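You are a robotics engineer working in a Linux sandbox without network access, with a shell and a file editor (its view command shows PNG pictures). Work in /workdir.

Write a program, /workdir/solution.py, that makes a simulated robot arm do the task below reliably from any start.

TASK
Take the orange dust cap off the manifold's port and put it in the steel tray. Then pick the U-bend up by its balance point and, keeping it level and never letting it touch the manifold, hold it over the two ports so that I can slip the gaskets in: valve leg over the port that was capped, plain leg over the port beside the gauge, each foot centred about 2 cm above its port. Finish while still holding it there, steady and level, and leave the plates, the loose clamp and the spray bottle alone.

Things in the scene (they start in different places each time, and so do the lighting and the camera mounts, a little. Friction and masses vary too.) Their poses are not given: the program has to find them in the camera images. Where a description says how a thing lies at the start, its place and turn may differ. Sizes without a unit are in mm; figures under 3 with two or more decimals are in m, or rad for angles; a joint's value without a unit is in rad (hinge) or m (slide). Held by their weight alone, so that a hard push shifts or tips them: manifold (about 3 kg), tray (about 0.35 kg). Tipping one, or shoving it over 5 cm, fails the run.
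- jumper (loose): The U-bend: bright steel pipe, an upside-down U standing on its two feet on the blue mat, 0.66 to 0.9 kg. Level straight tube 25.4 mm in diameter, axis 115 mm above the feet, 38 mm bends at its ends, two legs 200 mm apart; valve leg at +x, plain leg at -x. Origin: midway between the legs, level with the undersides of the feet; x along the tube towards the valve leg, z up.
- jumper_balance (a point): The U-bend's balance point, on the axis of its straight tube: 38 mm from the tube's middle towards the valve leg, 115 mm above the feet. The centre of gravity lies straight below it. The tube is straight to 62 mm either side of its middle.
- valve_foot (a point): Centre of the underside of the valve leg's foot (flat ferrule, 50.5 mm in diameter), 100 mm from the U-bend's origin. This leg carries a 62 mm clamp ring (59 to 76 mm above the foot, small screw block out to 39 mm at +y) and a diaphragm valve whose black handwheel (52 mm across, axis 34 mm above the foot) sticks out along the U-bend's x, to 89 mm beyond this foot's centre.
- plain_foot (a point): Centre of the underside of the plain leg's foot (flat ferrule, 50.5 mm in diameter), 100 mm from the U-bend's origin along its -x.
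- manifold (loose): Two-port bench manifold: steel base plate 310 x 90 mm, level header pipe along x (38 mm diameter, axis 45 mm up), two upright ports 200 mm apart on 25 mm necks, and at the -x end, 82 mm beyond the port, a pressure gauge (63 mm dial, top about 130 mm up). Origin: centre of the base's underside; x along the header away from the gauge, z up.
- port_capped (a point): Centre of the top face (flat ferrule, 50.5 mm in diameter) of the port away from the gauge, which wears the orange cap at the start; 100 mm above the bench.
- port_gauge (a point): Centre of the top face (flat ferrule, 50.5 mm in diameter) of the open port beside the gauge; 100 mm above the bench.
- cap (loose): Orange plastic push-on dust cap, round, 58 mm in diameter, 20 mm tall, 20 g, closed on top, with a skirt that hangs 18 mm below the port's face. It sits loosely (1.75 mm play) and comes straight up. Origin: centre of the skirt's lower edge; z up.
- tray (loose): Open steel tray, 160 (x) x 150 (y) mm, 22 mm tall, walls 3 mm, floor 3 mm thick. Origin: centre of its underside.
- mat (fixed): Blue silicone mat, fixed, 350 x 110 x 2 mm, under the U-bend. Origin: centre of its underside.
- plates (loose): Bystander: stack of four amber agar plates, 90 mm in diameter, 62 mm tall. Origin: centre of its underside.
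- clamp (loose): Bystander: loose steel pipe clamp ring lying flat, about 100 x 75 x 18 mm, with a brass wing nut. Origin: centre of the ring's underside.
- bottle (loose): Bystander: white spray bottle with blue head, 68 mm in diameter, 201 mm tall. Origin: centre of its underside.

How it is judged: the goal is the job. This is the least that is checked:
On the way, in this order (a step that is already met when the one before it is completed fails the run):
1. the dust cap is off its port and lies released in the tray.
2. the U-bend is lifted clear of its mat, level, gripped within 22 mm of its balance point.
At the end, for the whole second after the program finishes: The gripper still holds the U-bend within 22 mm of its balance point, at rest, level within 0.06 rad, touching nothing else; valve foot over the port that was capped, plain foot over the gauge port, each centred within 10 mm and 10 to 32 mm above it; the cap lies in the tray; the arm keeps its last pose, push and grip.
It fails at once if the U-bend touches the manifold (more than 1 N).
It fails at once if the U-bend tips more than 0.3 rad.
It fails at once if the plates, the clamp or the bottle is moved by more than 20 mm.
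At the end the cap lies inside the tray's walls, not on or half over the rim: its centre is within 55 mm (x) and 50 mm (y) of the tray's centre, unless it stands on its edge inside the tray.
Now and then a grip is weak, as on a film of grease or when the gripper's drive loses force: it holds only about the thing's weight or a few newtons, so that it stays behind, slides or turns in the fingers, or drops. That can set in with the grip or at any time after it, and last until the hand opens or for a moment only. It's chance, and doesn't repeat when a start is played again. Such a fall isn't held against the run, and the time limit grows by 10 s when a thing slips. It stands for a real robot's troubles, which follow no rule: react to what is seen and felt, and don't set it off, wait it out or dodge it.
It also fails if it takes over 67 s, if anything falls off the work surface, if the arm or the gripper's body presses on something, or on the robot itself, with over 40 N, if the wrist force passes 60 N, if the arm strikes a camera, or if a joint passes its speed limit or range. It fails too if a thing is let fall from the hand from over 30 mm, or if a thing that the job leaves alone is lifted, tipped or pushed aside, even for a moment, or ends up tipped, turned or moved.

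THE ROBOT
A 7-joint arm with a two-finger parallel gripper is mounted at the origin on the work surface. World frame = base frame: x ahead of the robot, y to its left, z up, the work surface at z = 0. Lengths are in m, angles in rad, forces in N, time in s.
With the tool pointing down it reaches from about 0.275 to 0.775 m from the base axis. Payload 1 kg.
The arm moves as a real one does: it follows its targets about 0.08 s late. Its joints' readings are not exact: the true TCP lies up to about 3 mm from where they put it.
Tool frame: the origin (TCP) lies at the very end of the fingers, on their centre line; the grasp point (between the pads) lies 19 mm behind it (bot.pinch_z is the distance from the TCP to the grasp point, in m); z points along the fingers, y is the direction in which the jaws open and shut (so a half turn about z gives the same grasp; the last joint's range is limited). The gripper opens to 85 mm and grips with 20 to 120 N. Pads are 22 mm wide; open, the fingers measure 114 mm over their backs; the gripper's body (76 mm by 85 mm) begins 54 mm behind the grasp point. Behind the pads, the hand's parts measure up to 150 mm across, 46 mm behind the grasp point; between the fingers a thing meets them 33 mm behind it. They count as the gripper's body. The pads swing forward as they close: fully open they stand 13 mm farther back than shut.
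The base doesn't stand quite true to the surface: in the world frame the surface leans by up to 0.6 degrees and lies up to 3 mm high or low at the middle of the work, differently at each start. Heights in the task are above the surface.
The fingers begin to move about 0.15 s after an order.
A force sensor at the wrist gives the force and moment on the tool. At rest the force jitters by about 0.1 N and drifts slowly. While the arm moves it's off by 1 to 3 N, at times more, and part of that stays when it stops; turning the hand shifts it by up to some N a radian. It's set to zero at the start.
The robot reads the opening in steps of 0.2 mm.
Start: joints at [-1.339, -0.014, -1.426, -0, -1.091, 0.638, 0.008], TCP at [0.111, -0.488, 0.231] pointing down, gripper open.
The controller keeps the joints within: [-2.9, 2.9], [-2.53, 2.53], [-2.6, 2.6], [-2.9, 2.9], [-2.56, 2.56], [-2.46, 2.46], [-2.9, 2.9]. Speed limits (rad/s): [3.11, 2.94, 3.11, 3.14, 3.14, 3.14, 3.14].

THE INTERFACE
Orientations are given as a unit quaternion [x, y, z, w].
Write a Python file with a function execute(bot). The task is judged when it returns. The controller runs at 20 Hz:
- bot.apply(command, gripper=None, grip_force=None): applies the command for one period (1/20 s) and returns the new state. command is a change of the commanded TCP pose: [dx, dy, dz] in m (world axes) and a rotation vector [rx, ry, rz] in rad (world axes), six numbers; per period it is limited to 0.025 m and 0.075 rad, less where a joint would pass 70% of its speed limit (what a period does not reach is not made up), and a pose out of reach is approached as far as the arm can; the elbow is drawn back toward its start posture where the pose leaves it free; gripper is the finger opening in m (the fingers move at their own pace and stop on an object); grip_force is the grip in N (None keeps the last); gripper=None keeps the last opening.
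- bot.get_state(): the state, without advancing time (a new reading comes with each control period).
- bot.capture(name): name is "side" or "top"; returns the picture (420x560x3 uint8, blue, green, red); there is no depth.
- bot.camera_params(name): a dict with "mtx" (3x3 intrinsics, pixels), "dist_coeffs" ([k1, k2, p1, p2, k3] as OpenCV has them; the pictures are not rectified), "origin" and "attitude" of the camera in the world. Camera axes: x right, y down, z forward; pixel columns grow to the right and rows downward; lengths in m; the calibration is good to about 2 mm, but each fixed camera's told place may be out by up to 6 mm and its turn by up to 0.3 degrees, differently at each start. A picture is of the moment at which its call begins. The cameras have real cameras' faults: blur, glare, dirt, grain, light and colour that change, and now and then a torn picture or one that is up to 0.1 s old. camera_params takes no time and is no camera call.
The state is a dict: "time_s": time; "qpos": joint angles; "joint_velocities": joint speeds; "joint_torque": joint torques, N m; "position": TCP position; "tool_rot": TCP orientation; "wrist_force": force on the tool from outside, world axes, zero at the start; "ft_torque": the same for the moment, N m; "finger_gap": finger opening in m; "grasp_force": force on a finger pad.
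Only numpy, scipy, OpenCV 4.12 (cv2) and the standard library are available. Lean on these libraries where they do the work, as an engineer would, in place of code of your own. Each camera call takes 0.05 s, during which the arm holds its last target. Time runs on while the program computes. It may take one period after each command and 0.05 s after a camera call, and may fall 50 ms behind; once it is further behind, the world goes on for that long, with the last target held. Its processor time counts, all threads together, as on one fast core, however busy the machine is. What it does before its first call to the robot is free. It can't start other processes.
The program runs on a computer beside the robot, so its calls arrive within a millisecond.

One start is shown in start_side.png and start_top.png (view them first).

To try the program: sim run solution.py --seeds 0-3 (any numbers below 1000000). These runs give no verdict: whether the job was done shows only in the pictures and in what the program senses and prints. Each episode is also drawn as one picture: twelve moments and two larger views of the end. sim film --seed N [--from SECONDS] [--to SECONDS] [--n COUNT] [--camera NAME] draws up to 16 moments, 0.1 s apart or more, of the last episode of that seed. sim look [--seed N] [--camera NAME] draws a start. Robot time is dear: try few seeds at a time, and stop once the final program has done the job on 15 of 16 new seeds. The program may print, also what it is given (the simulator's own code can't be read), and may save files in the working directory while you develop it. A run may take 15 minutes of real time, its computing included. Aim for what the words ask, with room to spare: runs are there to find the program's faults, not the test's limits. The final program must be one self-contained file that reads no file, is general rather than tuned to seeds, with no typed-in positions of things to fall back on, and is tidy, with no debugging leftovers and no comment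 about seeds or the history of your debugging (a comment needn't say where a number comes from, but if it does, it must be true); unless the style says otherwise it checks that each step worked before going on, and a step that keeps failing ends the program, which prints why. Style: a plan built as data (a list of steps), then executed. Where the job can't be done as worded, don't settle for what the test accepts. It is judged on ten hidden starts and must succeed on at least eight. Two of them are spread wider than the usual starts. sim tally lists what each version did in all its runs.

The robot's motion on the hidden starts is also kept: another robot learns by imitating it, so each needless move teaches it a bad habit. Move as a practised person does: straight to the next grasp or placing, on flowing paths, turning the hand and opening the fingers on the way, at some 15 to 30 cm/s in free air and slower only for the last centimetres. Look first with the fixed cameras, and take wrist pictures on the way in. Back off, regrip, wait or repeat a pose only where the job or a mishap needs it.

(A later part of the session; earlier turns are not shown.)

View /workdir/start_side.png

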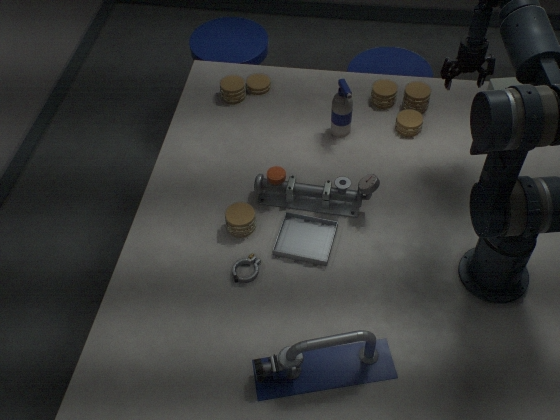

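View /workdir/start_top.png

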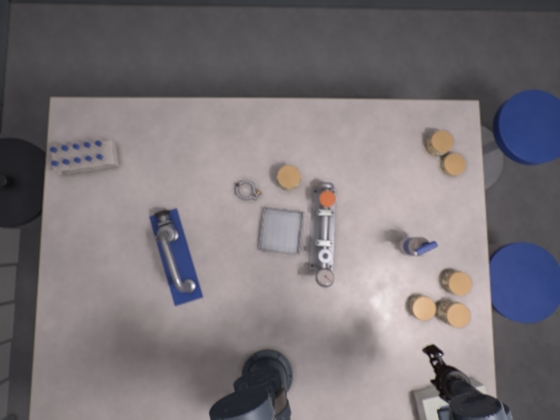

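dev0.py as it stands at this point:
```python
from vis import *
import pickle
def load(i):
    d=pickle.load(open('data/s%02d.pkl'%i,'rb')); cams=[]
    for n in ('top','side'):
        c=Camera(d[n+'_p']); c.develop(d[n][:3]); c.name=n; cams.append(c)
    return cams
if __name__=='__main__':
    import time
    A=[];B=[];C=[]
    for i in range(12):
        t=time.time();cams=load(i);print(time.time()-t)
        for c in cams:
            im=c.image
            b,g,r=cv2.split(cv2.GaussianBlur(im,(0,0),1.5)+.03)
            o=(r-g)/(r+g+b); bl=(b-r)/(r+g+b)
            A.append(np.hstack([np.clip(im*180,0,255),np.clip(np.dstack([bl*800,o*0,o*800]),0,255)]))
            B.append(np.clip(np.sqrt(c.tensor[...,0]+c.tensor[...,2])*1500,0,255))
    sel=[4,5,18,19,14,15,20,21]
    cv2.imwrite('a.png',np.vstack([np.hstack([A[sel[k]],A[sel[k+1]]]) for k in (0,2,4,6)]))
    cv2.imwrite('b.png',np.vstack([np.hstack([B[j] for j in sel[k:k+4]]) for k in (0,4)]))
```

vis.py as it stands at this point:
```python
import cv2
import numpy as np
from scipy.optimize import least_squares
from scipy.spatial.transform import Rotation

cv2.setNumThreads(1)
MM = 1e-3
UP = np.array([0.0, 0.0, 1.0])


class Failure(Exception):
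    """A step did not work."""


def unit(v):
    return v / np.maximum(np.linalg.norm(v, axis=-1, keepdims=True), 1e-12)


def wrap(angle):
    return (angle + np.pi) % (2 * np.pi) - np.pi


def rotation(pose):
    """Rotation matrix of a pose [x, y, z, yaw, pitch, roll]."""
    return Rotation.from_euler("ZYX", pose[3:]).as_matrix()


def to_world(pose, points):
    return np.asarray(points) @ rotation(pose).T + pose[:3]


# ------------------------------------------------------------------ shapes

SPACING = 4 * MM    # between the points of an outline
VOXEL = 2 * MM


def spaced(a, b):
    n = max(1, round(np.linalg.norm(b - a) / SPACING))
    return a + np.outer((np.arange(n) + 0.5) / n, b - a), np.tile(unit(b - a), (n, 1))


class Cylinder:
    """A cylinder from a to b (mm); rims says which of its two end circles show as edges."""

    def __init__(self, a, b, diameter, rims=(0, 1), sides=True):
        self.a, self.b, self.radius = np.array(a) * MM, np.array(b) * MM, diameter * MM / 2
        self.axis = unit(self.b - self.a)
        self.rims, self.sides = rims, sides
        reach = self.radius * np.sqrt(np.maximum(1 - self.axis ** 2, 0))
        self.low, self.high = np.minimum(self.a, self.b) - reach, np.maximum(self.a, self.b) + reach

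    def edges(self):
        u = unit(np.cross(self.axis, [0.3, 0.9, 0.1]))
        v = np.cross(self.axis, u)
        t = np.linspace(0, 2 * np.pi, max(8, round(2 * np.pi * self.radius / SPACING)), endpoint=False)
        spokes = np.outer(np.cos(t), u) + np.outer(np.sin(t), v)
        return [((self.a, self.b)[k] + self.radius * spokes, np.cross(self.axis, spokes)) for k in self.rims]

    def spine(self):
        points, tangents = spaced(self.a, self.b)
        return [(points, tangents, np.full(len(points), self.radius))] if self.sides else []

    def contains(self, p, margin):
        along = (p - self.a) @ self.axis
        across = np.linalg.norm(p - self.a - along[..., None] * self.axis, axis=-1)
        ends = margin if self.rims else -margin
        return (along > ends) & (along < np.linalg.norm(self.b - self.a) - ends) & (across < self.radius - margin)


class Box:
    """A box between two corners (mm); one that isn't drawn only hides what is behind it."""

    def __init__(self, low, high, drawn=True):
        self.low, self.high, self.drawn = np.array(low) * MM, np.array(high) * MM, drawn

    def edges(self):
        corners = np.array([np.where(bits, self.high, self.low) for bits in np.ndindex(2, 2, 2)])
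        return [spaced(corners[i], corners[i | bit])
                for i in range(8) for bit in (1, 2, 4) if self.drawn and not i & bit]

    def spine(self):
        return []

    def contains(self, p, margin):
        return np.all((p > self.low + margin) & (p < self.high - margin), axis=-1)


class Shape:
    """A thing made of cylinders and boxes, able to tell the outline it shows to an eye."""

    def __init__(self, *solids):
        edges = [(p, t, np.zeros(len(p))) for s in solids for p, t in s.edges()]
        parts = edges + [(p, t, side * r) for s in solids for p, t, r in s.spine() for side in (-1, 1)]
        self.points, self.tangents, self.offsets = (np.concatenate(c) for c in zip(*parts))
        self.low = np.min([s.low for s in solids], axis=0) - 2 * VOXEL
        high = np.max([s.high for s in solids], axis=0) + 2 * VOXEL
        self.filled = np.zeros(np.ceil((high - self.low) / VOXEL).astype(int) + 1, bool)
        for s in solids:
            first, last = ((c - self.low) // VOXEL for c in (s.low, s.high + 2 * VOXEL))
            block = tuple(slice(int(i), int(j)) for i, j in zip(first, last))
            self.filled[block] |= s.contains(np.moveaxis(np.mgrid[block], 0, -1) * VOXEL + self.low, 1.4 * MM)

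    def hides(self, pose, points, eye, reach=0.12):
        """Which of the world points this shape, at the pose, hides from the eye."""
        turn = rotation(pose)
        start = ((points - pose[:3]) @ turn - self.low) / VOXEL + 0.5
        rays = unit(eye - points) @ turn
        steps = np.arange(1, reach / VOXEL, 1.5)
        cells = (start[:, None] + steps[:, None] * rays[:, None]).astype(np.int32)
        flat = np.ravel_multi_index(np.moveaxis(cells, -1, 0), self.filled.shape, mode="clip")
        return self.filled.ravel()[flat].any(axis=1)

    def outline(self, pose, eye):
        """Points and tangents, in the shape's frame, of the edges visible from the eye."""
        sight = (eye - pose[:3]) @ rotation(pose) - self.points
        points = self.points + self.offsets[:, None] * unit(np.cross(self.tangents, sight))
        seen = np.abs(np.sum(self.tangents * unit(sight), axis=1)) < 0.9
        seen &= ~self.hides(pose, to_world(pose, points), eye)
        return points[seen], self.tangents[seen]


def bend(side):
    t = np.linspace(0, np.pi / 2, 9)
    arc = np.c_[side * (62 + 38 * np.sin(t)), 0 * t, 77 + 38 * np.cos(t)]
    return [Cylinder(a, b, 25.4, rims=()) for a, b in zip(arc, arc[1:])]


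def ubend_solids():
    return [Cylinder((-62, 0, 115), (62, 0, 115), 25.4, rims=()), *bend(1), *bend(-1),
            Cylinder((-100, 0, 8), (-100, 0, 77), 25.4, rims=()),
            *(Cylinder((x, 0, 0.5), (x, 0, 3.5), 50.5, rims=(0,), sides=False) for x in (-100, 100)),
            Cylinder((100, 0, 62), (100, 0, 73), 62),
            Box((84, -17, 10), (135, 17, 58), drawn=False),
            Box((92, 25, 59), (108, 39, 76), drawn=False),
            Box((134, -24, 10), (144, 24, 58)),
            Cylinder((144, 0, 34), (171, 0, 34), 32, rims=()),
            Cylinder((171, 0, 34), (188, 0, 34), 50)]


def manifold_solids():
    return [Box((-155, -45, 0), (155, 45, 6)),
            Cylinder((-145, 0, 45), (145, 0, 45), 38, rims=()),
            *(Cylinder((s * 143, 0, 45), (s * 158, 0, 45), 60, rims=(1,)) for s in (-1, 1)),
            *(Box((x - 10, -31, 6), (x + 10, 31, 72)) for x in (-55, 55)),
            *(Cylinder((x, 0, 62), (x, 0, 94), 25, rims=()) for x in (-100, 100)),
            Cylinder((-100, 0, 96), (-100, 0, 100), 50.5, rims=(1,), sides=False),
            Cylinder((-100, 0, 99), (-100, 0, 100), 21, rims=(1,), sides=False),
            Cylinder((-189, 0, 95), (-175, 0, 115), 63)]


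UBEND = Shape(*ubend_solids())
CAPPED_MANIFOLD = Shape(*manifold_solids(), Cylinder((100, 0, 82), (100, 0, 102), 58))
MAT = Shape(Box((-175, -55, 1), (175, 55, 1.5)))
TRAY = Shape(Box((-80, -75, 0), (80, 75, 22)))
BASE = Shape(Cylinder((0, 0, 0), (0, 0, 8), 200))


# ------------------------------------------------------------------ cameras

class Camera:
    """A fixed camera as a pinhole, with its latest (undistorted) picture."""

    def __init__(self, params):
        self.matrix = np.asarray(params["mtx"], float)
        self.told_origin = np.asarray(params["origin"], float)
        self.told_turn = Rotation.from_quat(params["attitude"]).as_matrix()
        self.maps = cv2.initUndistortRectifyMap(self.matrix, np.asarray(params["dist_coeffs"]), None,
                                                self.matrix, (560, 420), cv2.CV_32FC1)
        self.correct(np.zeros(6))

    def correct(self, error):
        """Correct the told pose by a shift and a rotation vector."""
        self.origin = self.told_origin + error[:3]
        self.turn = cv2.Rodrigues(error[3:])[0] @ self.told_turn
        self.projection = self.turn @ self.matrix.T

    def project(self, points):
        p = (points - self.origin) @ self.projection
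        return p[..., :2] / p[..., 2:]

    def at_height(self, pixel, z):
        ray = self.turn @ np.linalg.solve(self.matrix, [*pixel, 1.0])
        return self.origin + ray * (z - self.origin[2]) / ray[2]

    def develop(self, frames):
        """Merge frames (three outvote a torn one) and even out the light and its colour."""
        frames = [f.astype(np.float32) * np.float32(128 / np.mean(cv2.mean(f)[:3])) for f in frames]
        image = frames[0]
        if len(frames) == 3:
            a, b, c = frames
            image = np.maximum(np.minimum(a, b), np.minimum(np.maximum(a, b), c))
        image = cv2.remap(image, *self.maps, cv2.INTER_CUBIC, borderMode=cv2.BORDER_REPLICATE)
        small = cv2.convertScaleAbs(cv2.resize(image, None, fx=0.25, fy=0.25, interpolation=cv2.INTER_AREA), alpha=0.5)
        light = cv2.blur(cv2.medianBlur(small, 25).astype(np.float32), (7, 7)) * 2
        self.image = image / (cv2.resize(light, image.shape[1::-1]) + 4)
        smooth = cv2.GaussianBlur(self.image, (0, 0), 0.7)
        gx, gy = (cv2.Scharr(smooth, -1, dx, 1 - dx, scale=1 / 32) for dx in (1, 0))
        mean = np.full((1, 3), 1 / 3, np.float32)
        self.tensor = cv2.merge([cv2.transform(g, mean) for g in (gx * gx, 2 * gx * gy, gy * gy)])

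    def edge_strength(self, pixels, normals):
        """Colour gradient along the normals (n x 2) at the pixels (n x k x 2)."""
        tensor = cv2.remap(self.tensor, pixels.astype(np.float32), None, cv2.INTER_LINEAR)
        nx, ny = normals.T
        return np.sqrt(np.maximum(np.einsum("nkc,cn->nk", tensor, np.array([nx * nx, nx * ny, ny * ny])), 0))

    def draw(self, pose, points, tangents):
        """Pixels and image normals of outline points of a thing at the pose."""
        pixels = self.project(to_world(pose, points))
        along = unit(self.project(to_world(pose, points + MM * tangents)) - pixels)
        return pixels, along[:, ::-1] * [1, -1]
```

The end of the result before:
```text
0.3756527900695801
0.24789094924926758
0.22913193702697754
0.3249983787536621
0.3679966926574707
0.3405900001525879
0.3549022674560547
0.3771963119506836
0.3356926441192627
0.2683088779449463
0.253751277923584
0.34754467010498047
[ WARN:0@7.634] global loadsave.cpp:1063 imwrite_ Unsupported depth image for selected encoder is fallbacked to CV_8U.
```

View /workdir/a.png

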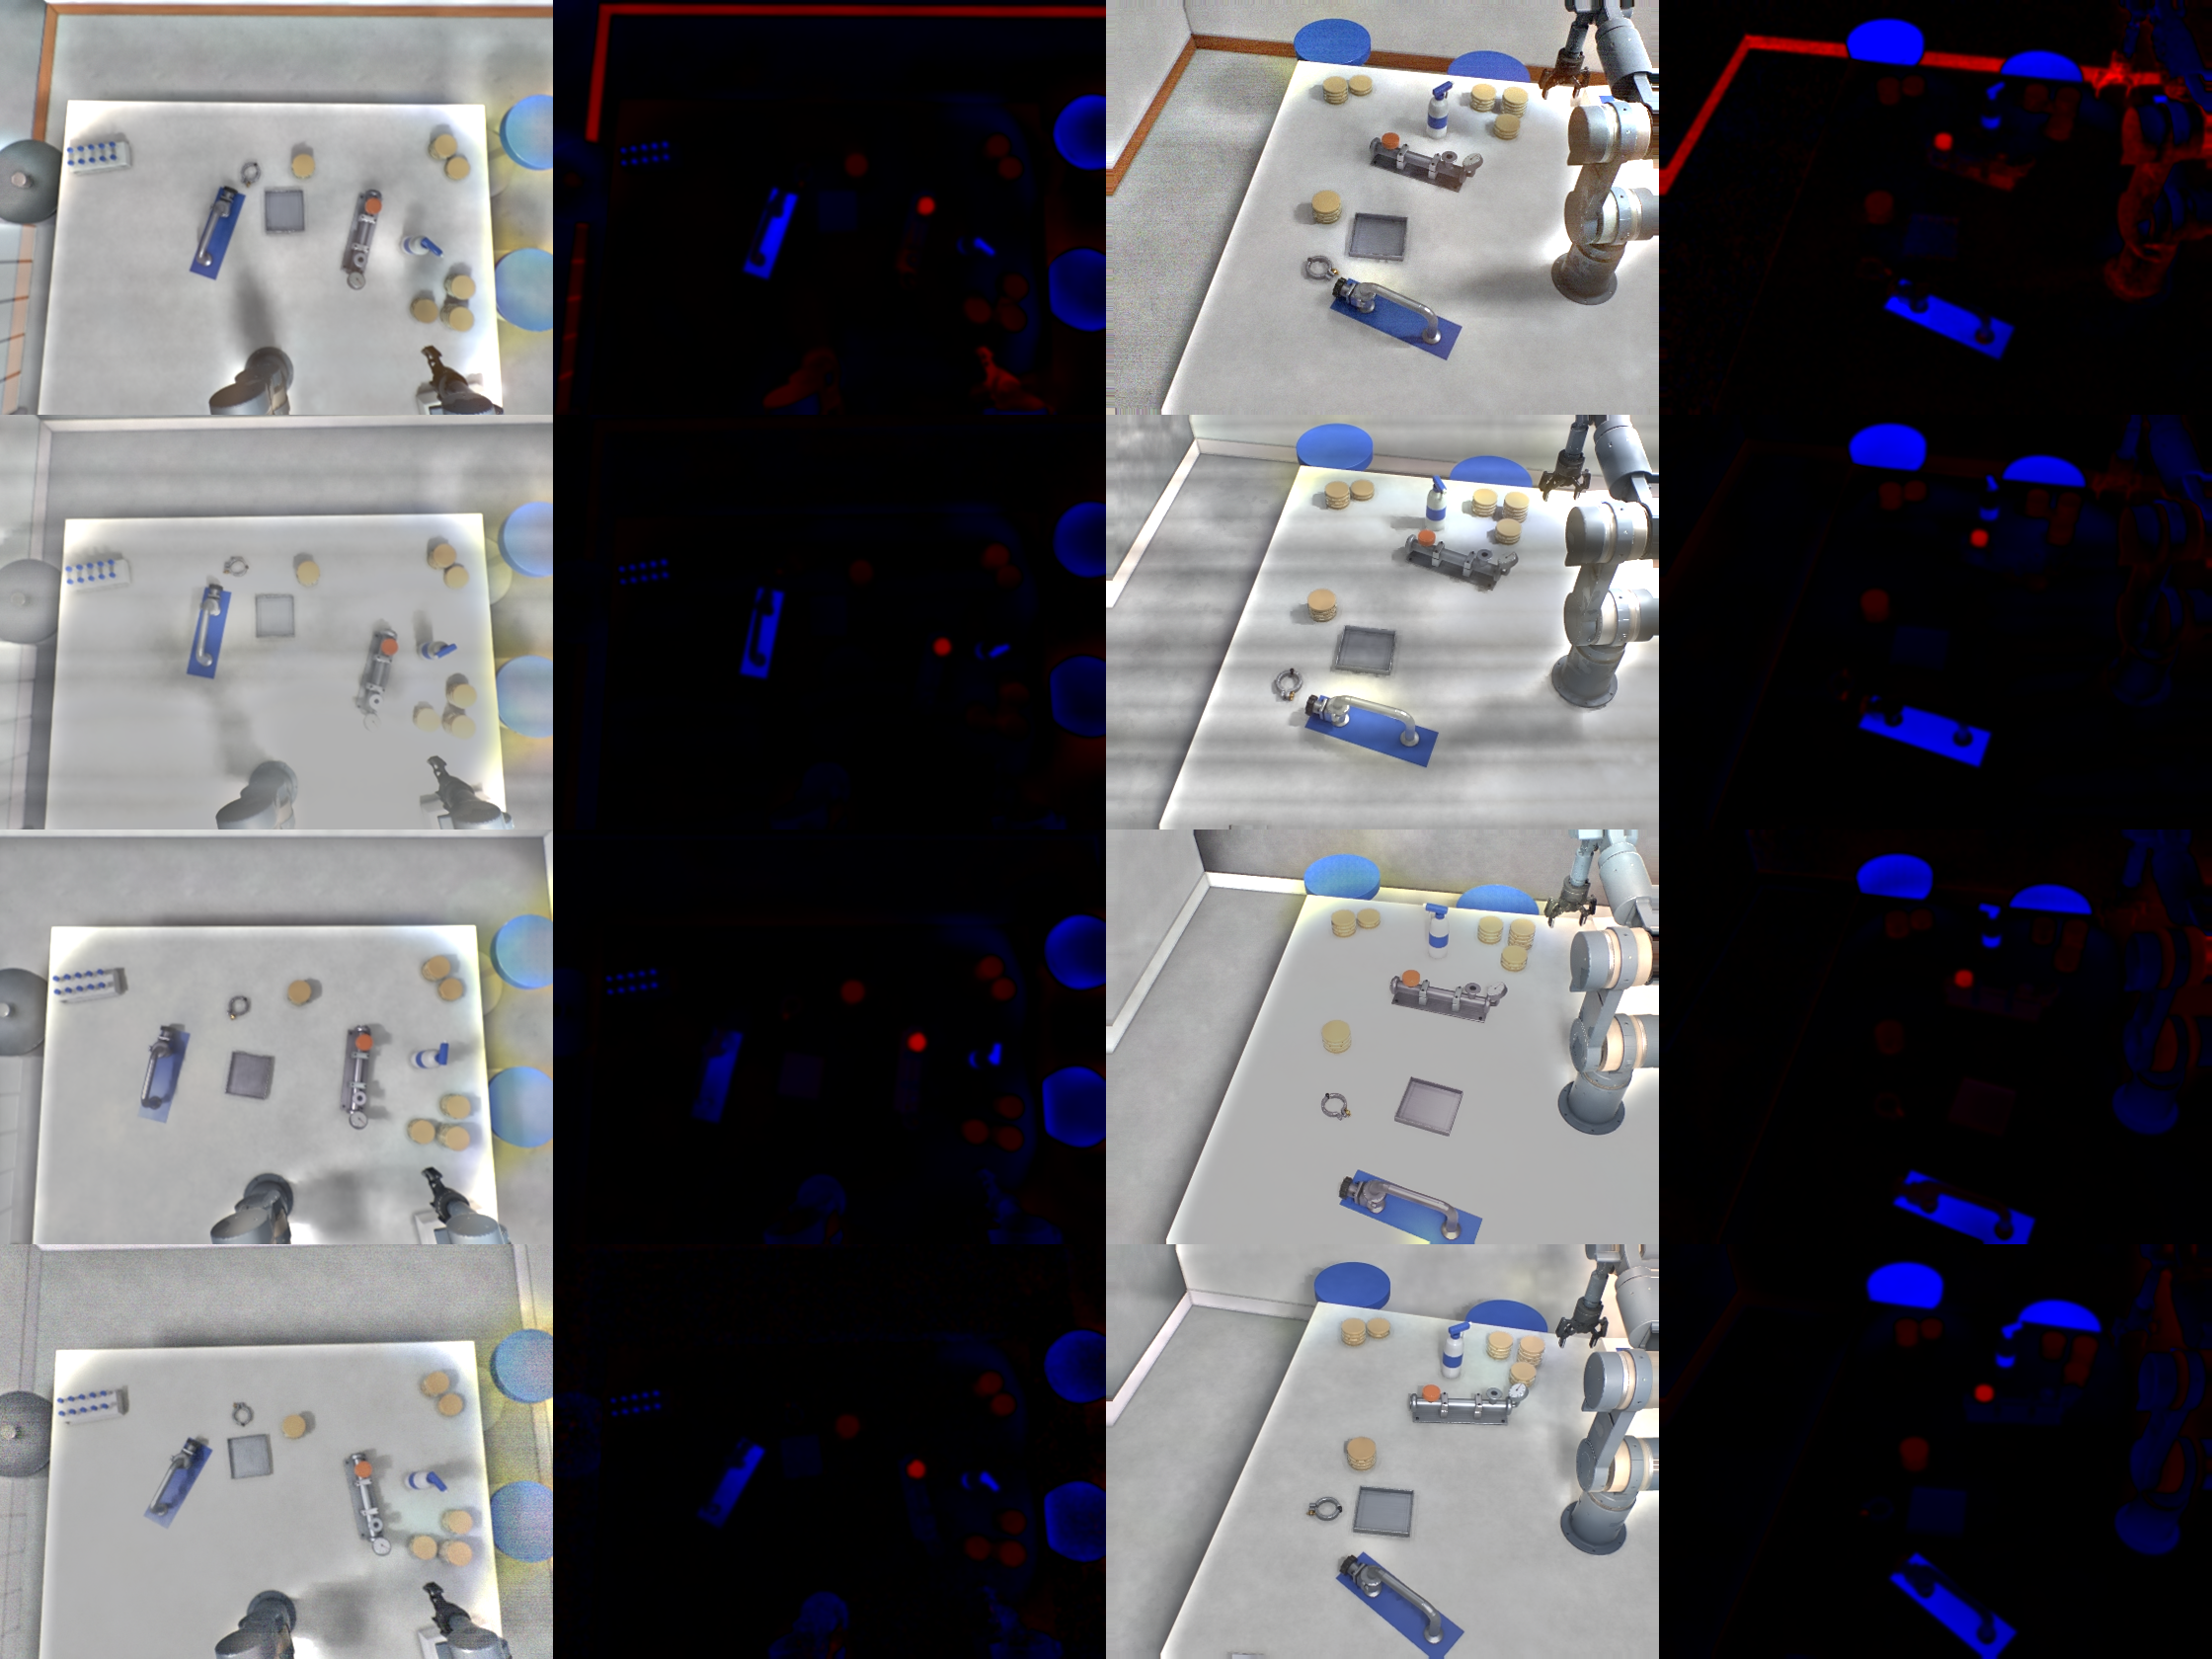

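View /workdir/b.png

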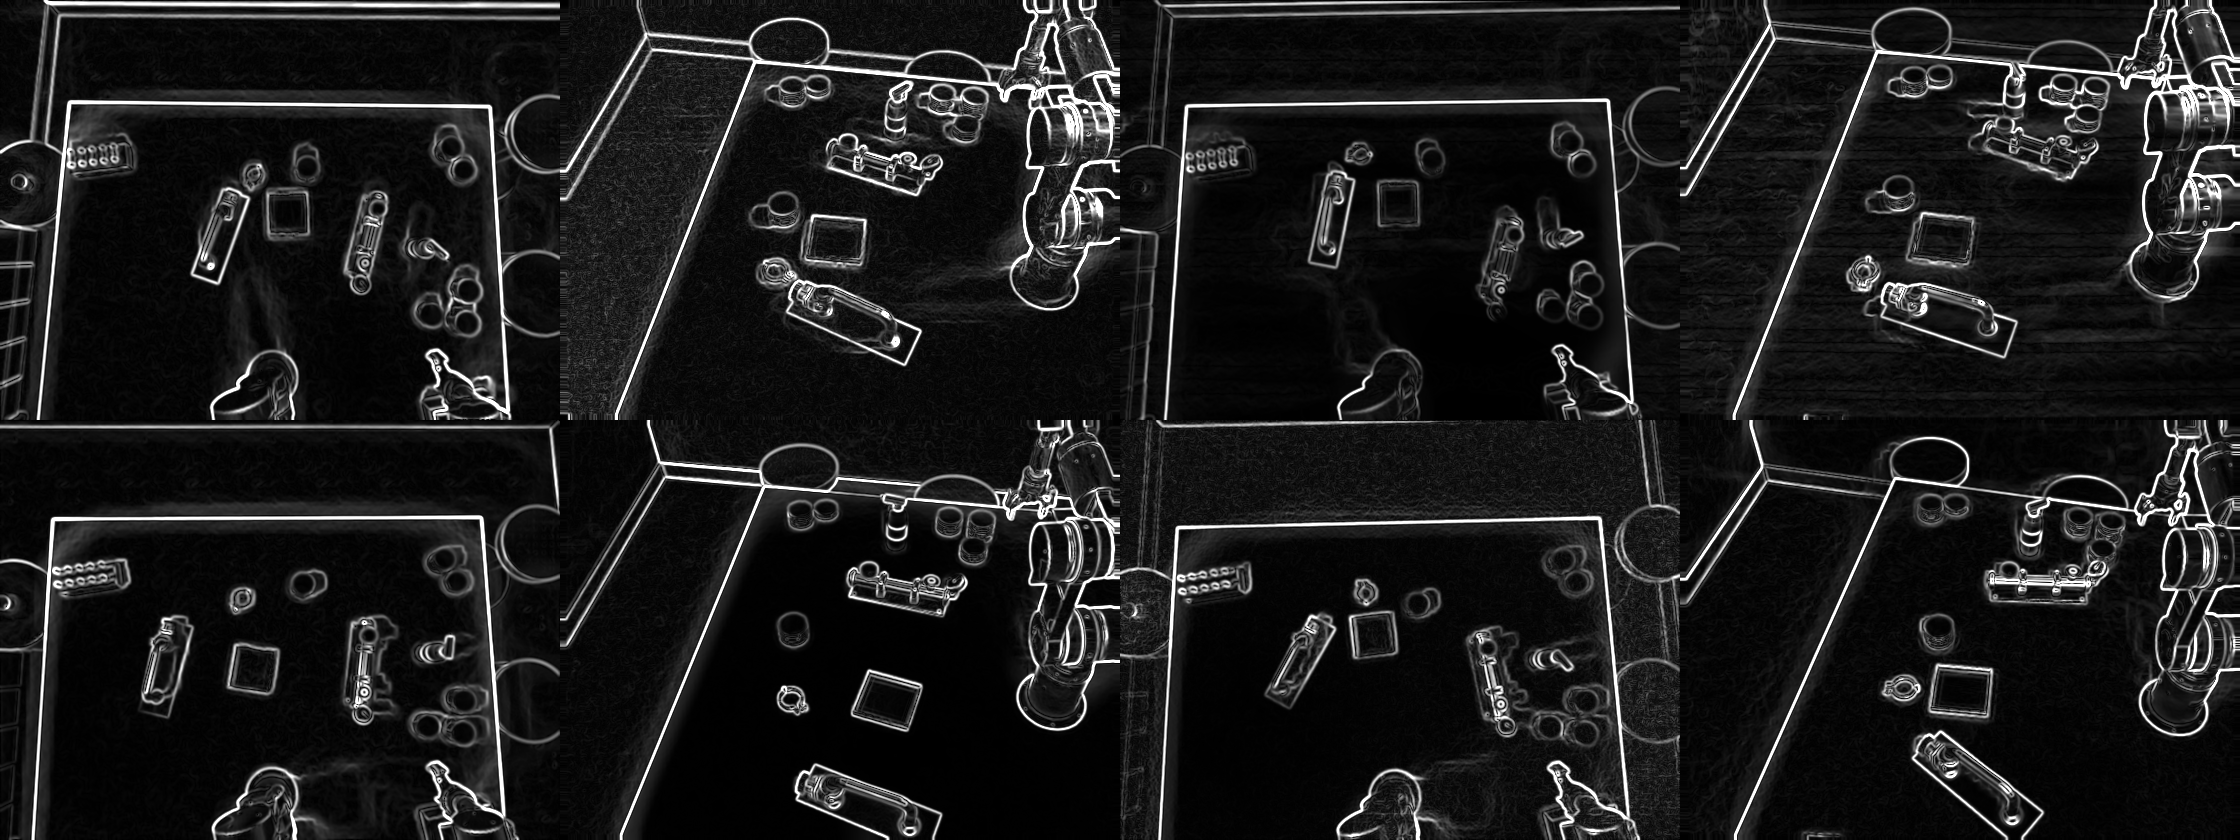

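```bash
cd /workdir; python3 - <<'E'
s=open('vis.py').read()
s=s.replace('''    """Rotation matrix of a pose [x, y, z, yaw, pitch, roll]."""
    return Rotation.from_euler("ZYX", pose[3:]).as_matrix()''','''    """Rotation matrix of a pose [x, y, z, tilt about x, tilt about y, yaw]."""
    return cv2.Rodrigues(pose[3:] * [1, 1, 0])[0] @ cv2.Rodrigues(pose[3:] * UP)[0]''')
s+='''

# ------------------------------------------------------------------ finding things

GRID = 5 * MM                       # cell of a plan view
AREA = np.array([[0.12, -0.72], [0.92, 0.72]])   # what the arm can reach ahead of it, with a margin
CLEAR_EDGE = 0.04                   # gradient, as a share of the bench's brightness per pixel


def orange(camera):
    blue, green, red = cv2.split(camera.image)
    return np.maximum(red - green, 0) / (blue + green + red + 0.1)


def blue(camera):
    blue, green, red = cv2.split(camera.image)
    return np.clip((blue - red) / (blue + green + red + 0.1), 0, 0.12)


def edginess(camera):
    strength = np.sqrt(camera.tensor[..., 0] + camera.tensor[..., 2])
    return strength / (strength + CLEAR_EDGE)


def plan_views(cameras, feature, z):
    """Each camera's feature picture laid onto the level plane at height z."""
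    xy = np.moveaxis(np.mgrid[AREA[0, 0]:AREA[1, 0]:GRID, AREA[0, 1]:AREA[1, 1]:GRID], 0, -1)
    cells = np.dstack([xy, np.full(xy.shape[:2], z)])
    return [cv2.remap(feature(c), c.project(cells).astype(np.float32), None, cv2.INTER_LINEAR) for c in cameras]


def peak(response):
    _, value, _, (column, row) = cv2.minMaxLoc(response)
    return value, AREA[0] + GRID * np.array([row, column])


def find_spot(cameras, feature, heights, size):
    """Strength and place of the clearest spot of a colour that both cameras see at one of the heights."""
    def spots(z):
        views = [cv2.GaussianBlur(v, (0, 0), size / 4 / GRID) - cv2.blur(v, (round(2.5 * size / GRID) | 1,) * 2)
                 for v in plan_views(cameras, feature, z)]
        value, xy = peak(np.sqrt(np.prod(np.maximum(views, 0), axis=0)))
        return value, np.r_[xy, z]
    return max(map(spots, heights), key=lambda spot: spot[0])


def find_rectangle(plan, size, filled):
    """Centre and yaw of the rectangle, filled or in outline, that matches the plan view best."""
    half = int(np.hypot(*size) / 2 / GRID) + 4
    cells = np.moveaxis(np.mgrid[-half:half + 1, -half:half + 1], 0, -1) * GRID

    def match(yaw):
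        turn = rotation(np.r_[np.zeros(5), yaw])[:2, :2]
        outside = np.max(np.abs(cells @ turn) - np.array(size) / 2, axis=-1)
        wanted = outside < 0 if filled else np.abs(outside) < 7 * MM
        unwanted = (outside < 25 * MM) & ~wanted
        kernel = wanted / wanted.sum() - unwanted / unwanted.sum()
        return *peak(cv2.filter2D(plan, -1, kernel.astype(np.float32))), yaw
    return max(map(match, np.radians(np.arange(-90, 90, 6))), key=lambda m: m[0])[1:]


def support(cameras, shape, pose, shifts=np.zeros((1, 3))):
    """How well, from 0 to 1, the pictures bear out the shape's outline at each shift of the pose."""
    total = 0
    for camera in cameras:
        points, tangents = (a[::2] for a in shape.outline(pose, camera.origin))
        _, normals = camera.draw(pose, points, tangents)
        pixels = camera.project(to_world(pose, points)[:, None] + shifts)
        across, along = (camera.edge_strength(pixels, n) for n in (normals, normals[:, ::-1] * [1, -1]))
        total += np.mean(np.maximum(across - along, 0) / (across + CLEAR_EDGE), axis=0)
    return total / len(cameras)


def search(cameras, shape, poses, radius):
    """The best supported pose within the radius, sideways, of any of the poses."""
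    steps = np.arange(-radius, radius + MM, 3 * MM)
    shifts = np.array([(x, y, 0) for x in steps for y in steps])
    scores = np.array([support(cameras, shape, pose, shifts) for pose in poses])
    i, j = np.unravel_index(scores.argmax(), scores.shape)
    return poses[i] + np.r_[shifts[j], 0, 0, 0]


def edge_equations(camera, pose, outline, reach):
    """Weighted rows [A | b]: a small change d of the pose lays the outline on the picture's edges if A d = b."""
    pixels, normals = camera.draw(pose, *outline)
    offsets = np.arange(-2 * reach - 0.5, 2 * reach + 0.6, 0.5)
    profile = camera.edge_strength(pixels[:, None] + offsets[:, None] * normals[:, None], normals)
    before, here, after = profile[:, :-2], profile[:, 1:-1], profile[:, 2:]
    merit = ((here > before) & (here >= after)) * here / (here + CLEAR_EDGE) / (1 + (offsets[1:-1] / reach) ** 2)
    best = np.arange(len(pixels)), merit.argmax(axis=1)
    curve = np.minimum(before - 2 * here + after, -1e-9)[best]
    miss = offsets[1:-1][best[1]] + np.clip((before - after)[best] / curve, -1, 1) / 4
    points = to_world(pose, outline[0])
    slope = np.array([np.sum((camera.project(points + MM * axis) - pixels) * normals, axis=1) / MM
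                      for axis in np.eye(3)]).T
    return np.c_[slope, np.cross(points - pose[:3], slope), miss] * merit[best][:, None] / 1.5


def fit(cameras, shape, pose, spread, reaches=(2, 1.5, 1, 1, 0.8)):
    """Refine a pose, believed to within the spread of each of its six numbers, on the pictures' edges."""
    belief, pose = pose, pose.copy()
    outlines = [shape.outline(pose, c.origin) for c in cameras]
    for reach in reaches:
        rows = np.vstack([edge_equations(c, pose, o, reach) for c, o in zip(cameras, outlines)]
                         + [np.c_[np.eye(6), belief - pose] / np.array(spread)[:, None]])
        pose += np.linalg.lstsq(rows[:, :-1], rows[:, -1])[0]
    return pose


def survey(cameras, things):
    """Refine together the cameras' poses, the lie of the bench, and the things (shape, pose, height) on it.

    The robot's own base, whose place is the origin, ties all of them to the world frame."""
    n = 6 * len(cameras)
    spread = np.r_[np.tile([2.5 * MM] * 3 + [0.002] * 3, len(cameras)), 2 * MM, 0.005, 0.005]
    x = np.concatenate([np.zeros(n + 3)] + [pose for _, pose, _ in things])
    eye = np.eye(len(x))
    bench, slots = eye[n:n + 3], [slice(i, i + 6) for i in range(n + 3, len(x), 6)]
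    ties = [eye[:n + 3] / spread[:, None]]
    goals = [np.zeros(n + 3)]
    for (_, pose, height), slot in zip(things, slots):
        on_bench = np.array([[1, pose[1], MIDDLE - pose[0]], [0, 1, 0], [0, 0, 1]]) @ bench
        ties.append((eye[slot][2:5] - on_bench) / (0.3 * MM))
        goals.append(np.array([height, 0, 0]) / (0.3 * MM))
    ties, goals = np.vstack(ties), np.concatenate(goals)
    views = [(k, slot, shape.outline(x[slot], c.origin))
             for k, c in enumerate(cameras) for (shape, _, _), slot in zip(things, slots)]
    views += [(k, None, BASE.outline(np.zeros(6), c.origin)) for k, c in enumerate(cameras)]
    for reach in (4, 3, 2, 2, 1.5, 1, 1, 0.8):
        rows = [np.c_[ties, goals - ties @ x]]
        for k, slot, outline in views:
            pose = x[slot] if slot else np.zeros(6)
            local = np.linalg.qr(edge_equations(cameras[k], pose, outline, reach), mode="r")
            motion = -eye[6 * k:6 * k + 6]
            motion[:3] += np.cross(motion[3:].T, pose[:3] - cameras[k].origin).T
            rows.append(np.c_[local[:, :6] @ (motion + (eye[slot] if slot else 0)), local[:, 6]])
        rows = np.vstack(rows)
        x += np.linalg.lstsq(rows[:, :-1], rows[:, -1])[0]
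        for k, camera in enumerate(cameras):
            camera.correct(x[6 * k:6 * k + 6])
    return x[n:n + 3], [x[slot] for slot in slots]


MIDDLE = 0.5


def flat(xy, z, yaw):
    return np.r_[xy, z, 0, 0, yaw]


def look_over(cameras):
    _, cap = find_spot(cameras, orange, [0.098], 0.058)
    def around(yaws):
        return [flat(cap[:2] - 0.1 * np.array([np.cos(a), np.sin(a)]), 0, a) for a in yaws]
    manifold = search(cameras, CAPPED_MANIFOLD, around(np.radians(np.arange(-180, 180, 4))), 6 * MM)
    xy, yaw = find_rectangle(sum(plan_views(cameras, blue, 0.002)), (0.35, 0.11), filled=True)
    loose = [0.02, 0.02, 0.002, 0.005, 0.005, 0.1]
    mat = fit(cameras, MAT, flat(xy, 0, yaw), loose, (4, 3, 2, 2))
    ubend = search(cameras, UBEND, [flat(mat[:2], 0.002, mat[5] + a + b) for a in (0, np.pi) for b in (-0.1, -0.05, 0, 0.05, 0.1)], 39 * MM)
    xy, yaw = find_rectangle(sum(plan_views(cameras, edginess, 0.014)), (0.158, 0.148), filled=False)
    tray = search(cameras, TRAY, [flat(xy, 0, yaw + a + b) for a in (0, np.pi / 2) for b in (-0.05, 0, 0.05)], 6 * MM)
    things = [(CAPPED_MANIFOLD, manifold, 0), (MAT, mat, 0), (UBEND, ubend, 0.002), (TRAY, tray, 0)]
    bench, poses = survey(cameras, things)
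    return bench, poses, [t[1] for t in things]
'''
s=s.replace("BASE = Shape(Cylinder((0, 0, 0), (0, 0, 8), 200))","BASE = Shape(Cylinder((0, 0, 0), (0, 0, 6), 204), Cylinder((0, 0, 6), (0, 0, 130), 146, rims=()))")
open('vis.py','w').write(s)
E
cat > dev1.py <<'E'
from dev0 import *
import time,sys
np.set_printoptions(precision=1,suppress=True,linewidth=200)
def overlay(c,shape,pose,f=6,half=(70,50),centre=None):
    p,t=shape.outline(pose,c.origin); px,_=c.draw(pose,p,t)
    m=(px.min(0)+px.max(0))/2; o=m-half
    M=np.array([[f,0,-o[0]*f],[0,f,-o[1]*f]],float)
    im=cv2.warpAffine(np.clip(c.image*190,0,255).astype('uint8'),M,(2*half[0]*f,2*half[1]*f),flags=cv2.INTER_CUBIC)
    for q in (px-o)*f: cv2.circle(im,tuple(int(round(v)) for v in q),1,(0,255,0),-1)
    return im
if __name__=='__main__':
  R={}
  for i in range(12):
    cams=load(i); t=time.process_time(); bench,poses,init=look_over(cams); t=time.process_time()-t
    man,mat,ub,tray=poses; R[i]=(cams,bench,poses)
    print(i,'%.2f'%t,'bench',bench*1e3,'ub in mat',(ub[:3]-mat[:3])@rotation(mat)*1e3,'%.1f'%np.degrees(wrap(ub[5]-mat[5])),'sup',np.array([support([c],s,p)[0]*100 for s,p in zip((CAPPED_MANIFOLD,MAT,UBEND,TRAY,BASE),poses+[np.zeros(6)]) for c in cams]).round())
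    print('    ',[ (p[:2]*1e3).round().tolist()+[round(np.degrees(p[5]))] for p in poses],np.array([np.r_[c.origin-c.told_origin,Rotation.from_matrix(c.turn@c.told_turn.T).as_rotvec()] for c in cams]).ravel()*1e3)
  pickle.dump({i:([(c.origin,c.turn) for c in r[0]],r[1],r[2]) for i,r in R.items()},open('fits.pkl','wb'))
  for name,i in zip('ab',map(int,sys.argv[1:])):
    cams,b,poses=R[i]
    cv2.imwrite(name+'.png',np.vstack([np.hstack([overlay(c,s,p,7,(55 if c.name=='top' else 80,h)) for c in cams]) for s,p,h in ((CAPPED_MANIFOLD,poses[0],50),(UBEND,poses[2],45),(BASE,np.zeros(6),45))]))
E
python3 dev1.py 8 0
```

View /workdir/a.png

```text
0 4.87 bench [-0.5  6.4  1.7] ub in mat [ -1.1 -12.2   1.9] -3.0 sup [36. 42. 56. 50. 28. 43. 46. 60. 35. 35.]
     [[517.0, -330.0, -17], [458.0, 353.0, -30], [451.0, 343.0, -33], [495.0, -14.0, -2]] [ 0.1  3.  -3.3  1.6 -0.2  1.2  3.4  2.8  1.1  1.5 -4.2 -0.6]
1 4.75 bench [ 0.1  4.5 -0.8] ub in mat [-12.7   2.5   1.9] 1.0 sup [40. 39. 59. 68. 35. 40. 48. 56. 49. 44.]
     [[495.0, -209.0, -14], [505.0, 343.0, -15], [493.0, 349.0, -14], [641.0, 37.0, -7]] [ 2.4  0.3 -2.8  0.1 -2.   0.7  0.8  0.3  2.4 -2.  -1.  -0.4]
2 5.70 bench [-1.1  3.2  2.1] ub in mat [-11.7   7.9   2.1] -2.1 sup [44. 46. 66. 64. 38. 39. 49. 55. 27. 31.]
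     [[522.0, -337.0, -14], [520.0, 217.0, -18], [511.0, 228.0, -20], [606.0, -39.0, 3]] [ 2.7  1.6 -1.3  1.8 -2.2  1.7  3.   3.6 -0.5  2.7 -4.1 -1.3]
3 5.44 bench [-1.5  0.7  2.7] ub in mat [-13.4   5.7   1.9] 0.0 sup [41. 45. 66. 60. 31. 43. 59. 62. 30. 37.]
     [[479.0, -338.0, 16], [584.0, 177.0, 8], [570.0, 181.0, 8], [555.0, -70.0, -5]] [ 4.5  0.8 -0.6  0.5 -4.1 -0.4  1.8  4.  -0.5  4.  -2.7  0.2]
4 3.72 bench [-1.2 -0.5 -3.8] ub in mat [-13.1   1.8   2. ] 4.4 sup [40. 43. 62. 64. 35. 43. 46. 52. 49. 44.]
     [[510.0, -367.0, 3], [529.0, 320.0, 25], [516.0, 316.0, 30], [494.0, -75.0, -5]] [ 4.3  2.   0.1  1.6 -3.7 -0.7  3.   0.9 -0.6  1.3 -2.9  1.8]
5 3.10 bench [-1.1  4.2 -3.4] ub in mat [-16.2  -2.1   2. ] 0.5 sup [44. 43. 66. 57. 40. 38. 60. 52. 49. 44.]
     [[423.0, -301.0, -9], [609.0, 187.0, -15], [592.0, 189.0, -15], [554.0, -89.0, 12]] [ 3.7  1.3 -1.   1.2 -3.  -0.3  2.4  1.1  0.5 -0.3 -2.5  1.1]
6 4.22 bench [ 0.9  1.  -1.2] ub in mat [-20.1  10.7   2. ] 2.3 sup [40. 46. 63. 69. 38. 39. 46. 52. 37. 35.]
     [[577.0, -194.0, -4], [479.0, 329.0, 20], [456.0, 332.0, 23], [472.0, -34.0, -2]] [ 5.5  1.8 -2.2  1.5 -4.7 -1.   2.4  0.  -1.1  0.4 -2.4  1.9]
7 5.28 bench [-1.5  2.9 -0.7] ub in mat [-10.6  10.2   2.1] 3.0 sup [39. 41. 48. 56. 34. 43. 43. 59. 43. 39.]
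     [[476.0, -334.0, -8], [470.0, 394.0, -14], [462.0, 406.0, -11], [462.0, 75.0, -10]] [ 4.1  1.1 -2.   0.8 -3.4  2.   3.   1.6  2.  -0.4 -3.5 -0.8]
8 4.99 bench [-0.  -3.4 -0.5] ub in mat [-16.9  -6.4   2.1] -1.1 sup [38. 41. 73. 57. 47. 40. 42. 42. 40. 20.]
     [[522.0, -163.0, 10], [539.0, 229.0, -17], [521.0, 228.0, -18], [436.0, -10.0, 1]] [ 0.2 -3.1 -0.2 -1.8 -0.5  1.6  1.6  0.1 -0.2 -0.  -1.4  0.4]
9 4.27 bench [-1.2 -1.9  0. ] ub in mat [-7.  -5.9  2.1] 2.6 sup [29. 40. 62. 59. 41. 44. 40. 40. 28. 40.]
     [[422.0, -391.0, -16], [584.0, 251.0, -11], [576.0, 247.0, -8], [642.0, -6.0, 2]] [ 7.2  1.1  1.   1.3 -6.  -0.7  0.5  0.6 -0.6  0.7 -1.   0.4]
10 4.24 bench [-1.1  0.2  4.6] ub in mat [-18.3   7.6   2. ] 2.5 sup [33. 34. 50. 65. 35. 42. 51. 61. 40. 41.]
     [[440.0, -356.0, 10], [509.0, 354.0, -30], [497.0, 369.0, -27], [603.0, 82.0, 6]] [ 0.9  0.9 -1.8  0.6 -0.9  3.   2.6 -0.6  2.7 -2.3 -3.6 -1.3]
11 3.38 bench [-2.   3.8  2.8] ub in mat [-6.6  5.3  2. ] 4.6 sup [42. 44. 65. 60. 37. 37. 47. 57. 25. 40.]
     [[561.0, -210.0, -12], [540.0, 236.0, -26], [537.0, 244.0, -22], [466.0, 45.0, 10]] [-0.2  3.5 -0.8  3.   0.1  0.6  0.9  1.9  1.2  0.1 -2.2 -1.6]
```

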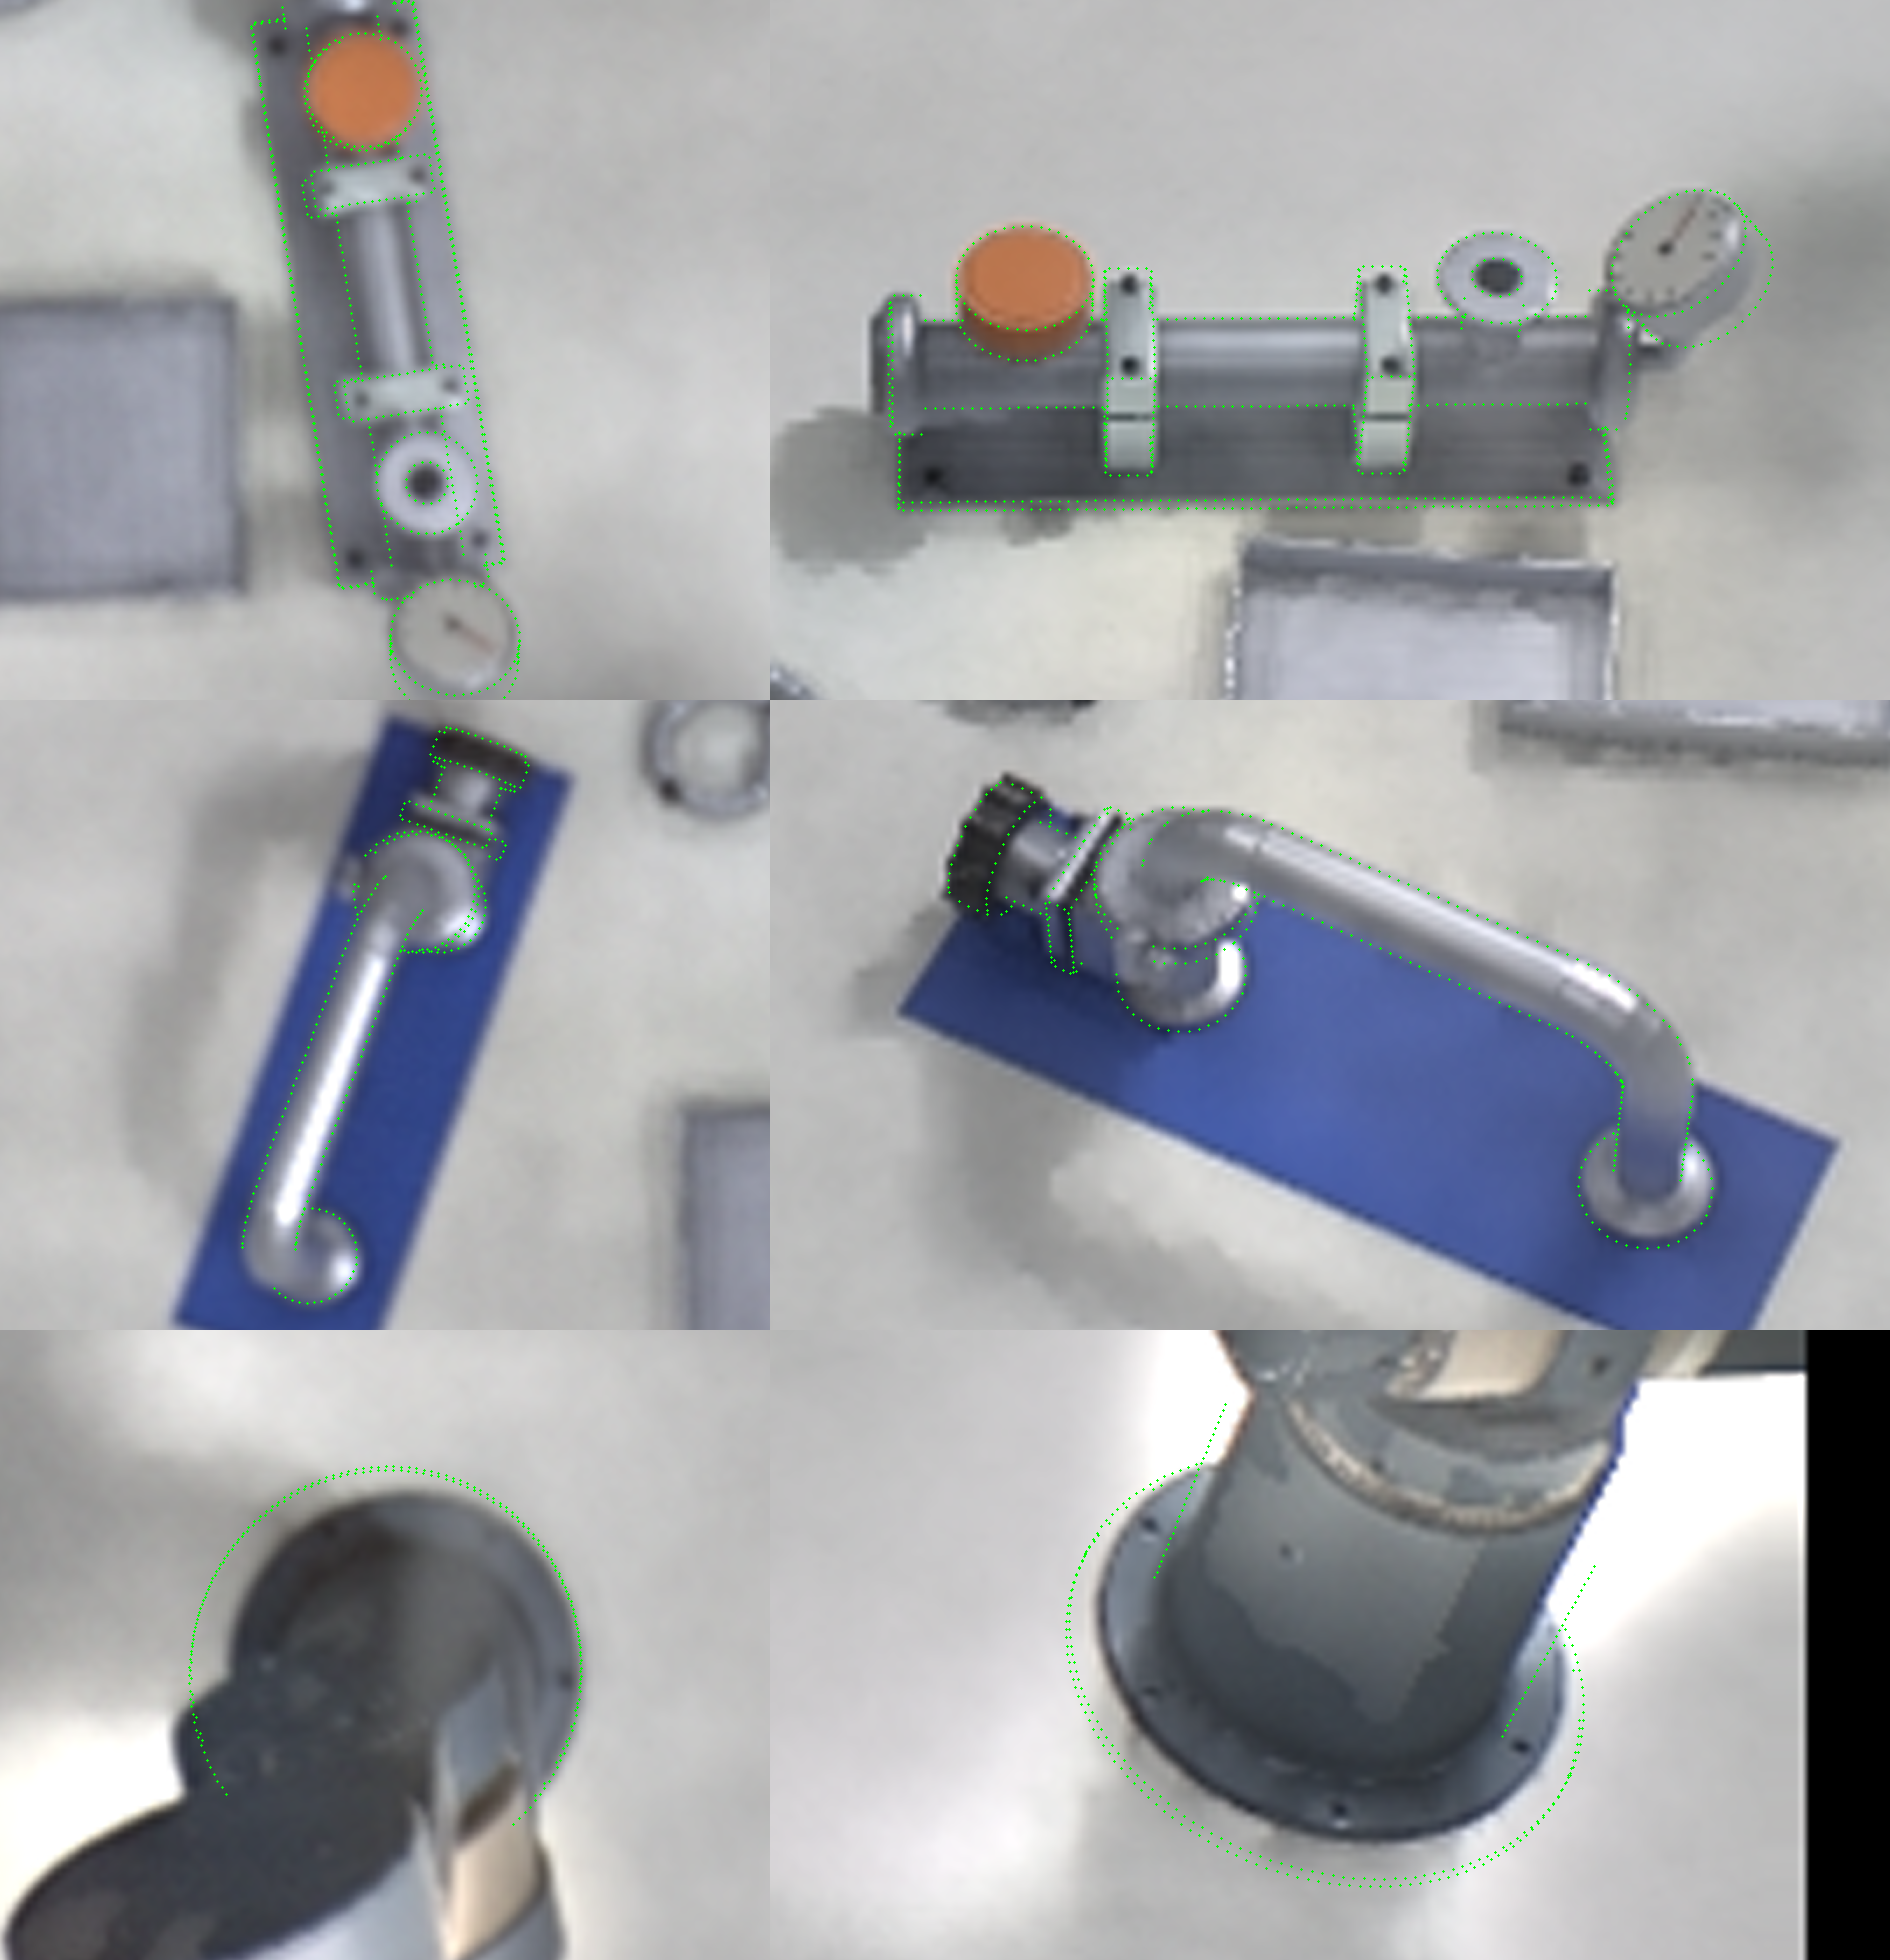

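```bash
cd /workdir; cat > dev2.py <<'E'
from dev1 import *
import vis
C=[load(i) for i in range(12)]
for z in (0,):
  for D in (176,179,182,185):
   for h in (3,6):
    S=Shape(Cylinder((0,0,0),(0,0,h),D),Cylinder((0,0,h),(0,0,200),134,rims=(),sides=False))
    out=[]
    for k in (0,1):
        P=[];sc=[]
        for cams in C:
            p=search([cams[k]],S,[np.zeros(6)],0.012); p=fit([cams[k]],S,p,[.01,.01,1e-5,1e-5,1e-5,1e-5]); P.append(p[:2]*1e3); sc.append(support([cams[k]],S,p)[0])
        out+=[np.mean(P,0),np.std(P,0),round(np.mean(sc),3)]
    print(D,h,*out)
import cProfile,pstats
cProfile.run('look_over(load(3))','p.prof'); pstats.Stats('p.prof').sort_stats('cumtime').print_stats(28)
E
python3 dev2.py; lscpu | grep -E 'Model name|MHz'
```

```text
176 3 [ 4.4 -0.3] [4.  3.6] 0.584 [2.9 6. ] [5.1 5.9] 0.576
176 6 [ 4.9 -0.3] [4.  3.6] 0.591 [2.8 7.9] [4.5 5.6] 0.6
179 3 [2.7 0.2] [4.  3.5] 0.605 [1.6 5. ] [4.1 5.6] 0.638
179 6 [3.2 0.3] [4.  3.5] 0.612 [2.1 6.2] [4.  5.6] 0.666
182 3 [0.9 0.8] [4.  3.6] 0.61 [0.9 3. ] [4.3 5.6] 0.707
182 6 [1.4 0.8] [4.  3.6] 0.619 [1.1 3.8] [4.4 5.5] 0.724
185 3 [-0.8  1.3] [4.  3.7] 0.599 [-0.  1.] [4.5 5.6] 0.744
185 6 [-0.4  1.3] [4.  3.7] 0.607 [0.3 1.8] [4.5 5.6] 0.743
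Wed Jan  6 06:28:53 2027    p.prof

         86046 function calls in 4.473 seconds

   Ordered by: cumulative time
   List reduced from 172 to 28 due to restriction <28>

   ncalls  tottime  percall  cumtime  percall filename:lineno(function)
        1    0.000    0.000    4.473    4.473 {built-in method builtins.exec}
        1    0.003    0.003    4.473    4.473 <string>:1(<module>)
        1    0.001    0.001    4.159    4.159 /workdir/vis.py:363(look_over)
        3    0.003    0.001    3.306    1.102 /workdir/vis.py:286(search)
      106    0.258    0.002    3.301    0.031 /workdir/vis.py:274(support)
      224    0.104    0.000    1.769    0.008 /workdir/vis.py:114(outline)
      224    1.156    0.005    1.398    0.006 /workdir/vis.py:104(hides)
      512    0.130    0.000    0.713    0.001 /workdir/vis.py:202(edge_strength)
      636    0.004    0.000    0.679    0.001 /workdir/vis.py:281(<genexpr>)
       15    0.002    0.000    0.551    0.037 {built-in method builtins.max}
        2    0.001    0.000    0.502    0.251 /workdir/vis.py:259(find_rectangle)
       60    0.032    0.001    0.497    0.008 /workdir/vis.py:264(match)
     1082    0.419    0.000    0.419    0.000 /workdir/vis.py:178(project)
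       60    0.397    0.007    0.397    0.007 {filter2D}
      520    0.335    0.001    0.335    0.001 {remap}
        1    0.001    0.001    0.312    0.312 /workdir/dev0.py:3(load)
        2    0.146    0.073    0.297    0.149 /workdir/vis.py:186(develop)
      512    0.223    0.000    0.223    0.000 {built-in method numpy._core._multiarray_umath.c_einsum}
      300    0.028    0.000    0.222    0.001 /workdir/vis.py:208(draw)
     1870    0.206    0.000    0.206    0.000 {method 'astype' of 'numpy.ndarray' objects}
        1    0.006    0.006    0.205    0.205 /workdir/vis.py:322(survey)
     1632    0.097    0.000    0.204    0.000 /workdir/vis.py:23(rotation)
     1124    0.058    0.000    0.196    0.000 /workdir/vis.py:28(to_world)
       88    0.052    0.001    0.158    0.002 /workdir/vis.py:295(edge_equations)
      972    0.045    0.000    0.140    0.000 /workdir/vis.py:15(unit)
     2083    0.128    0.000    0.128    0.000 {method 'reduce' of 'numpy.ufunc' objects}


bash: lscpu: command not found
```

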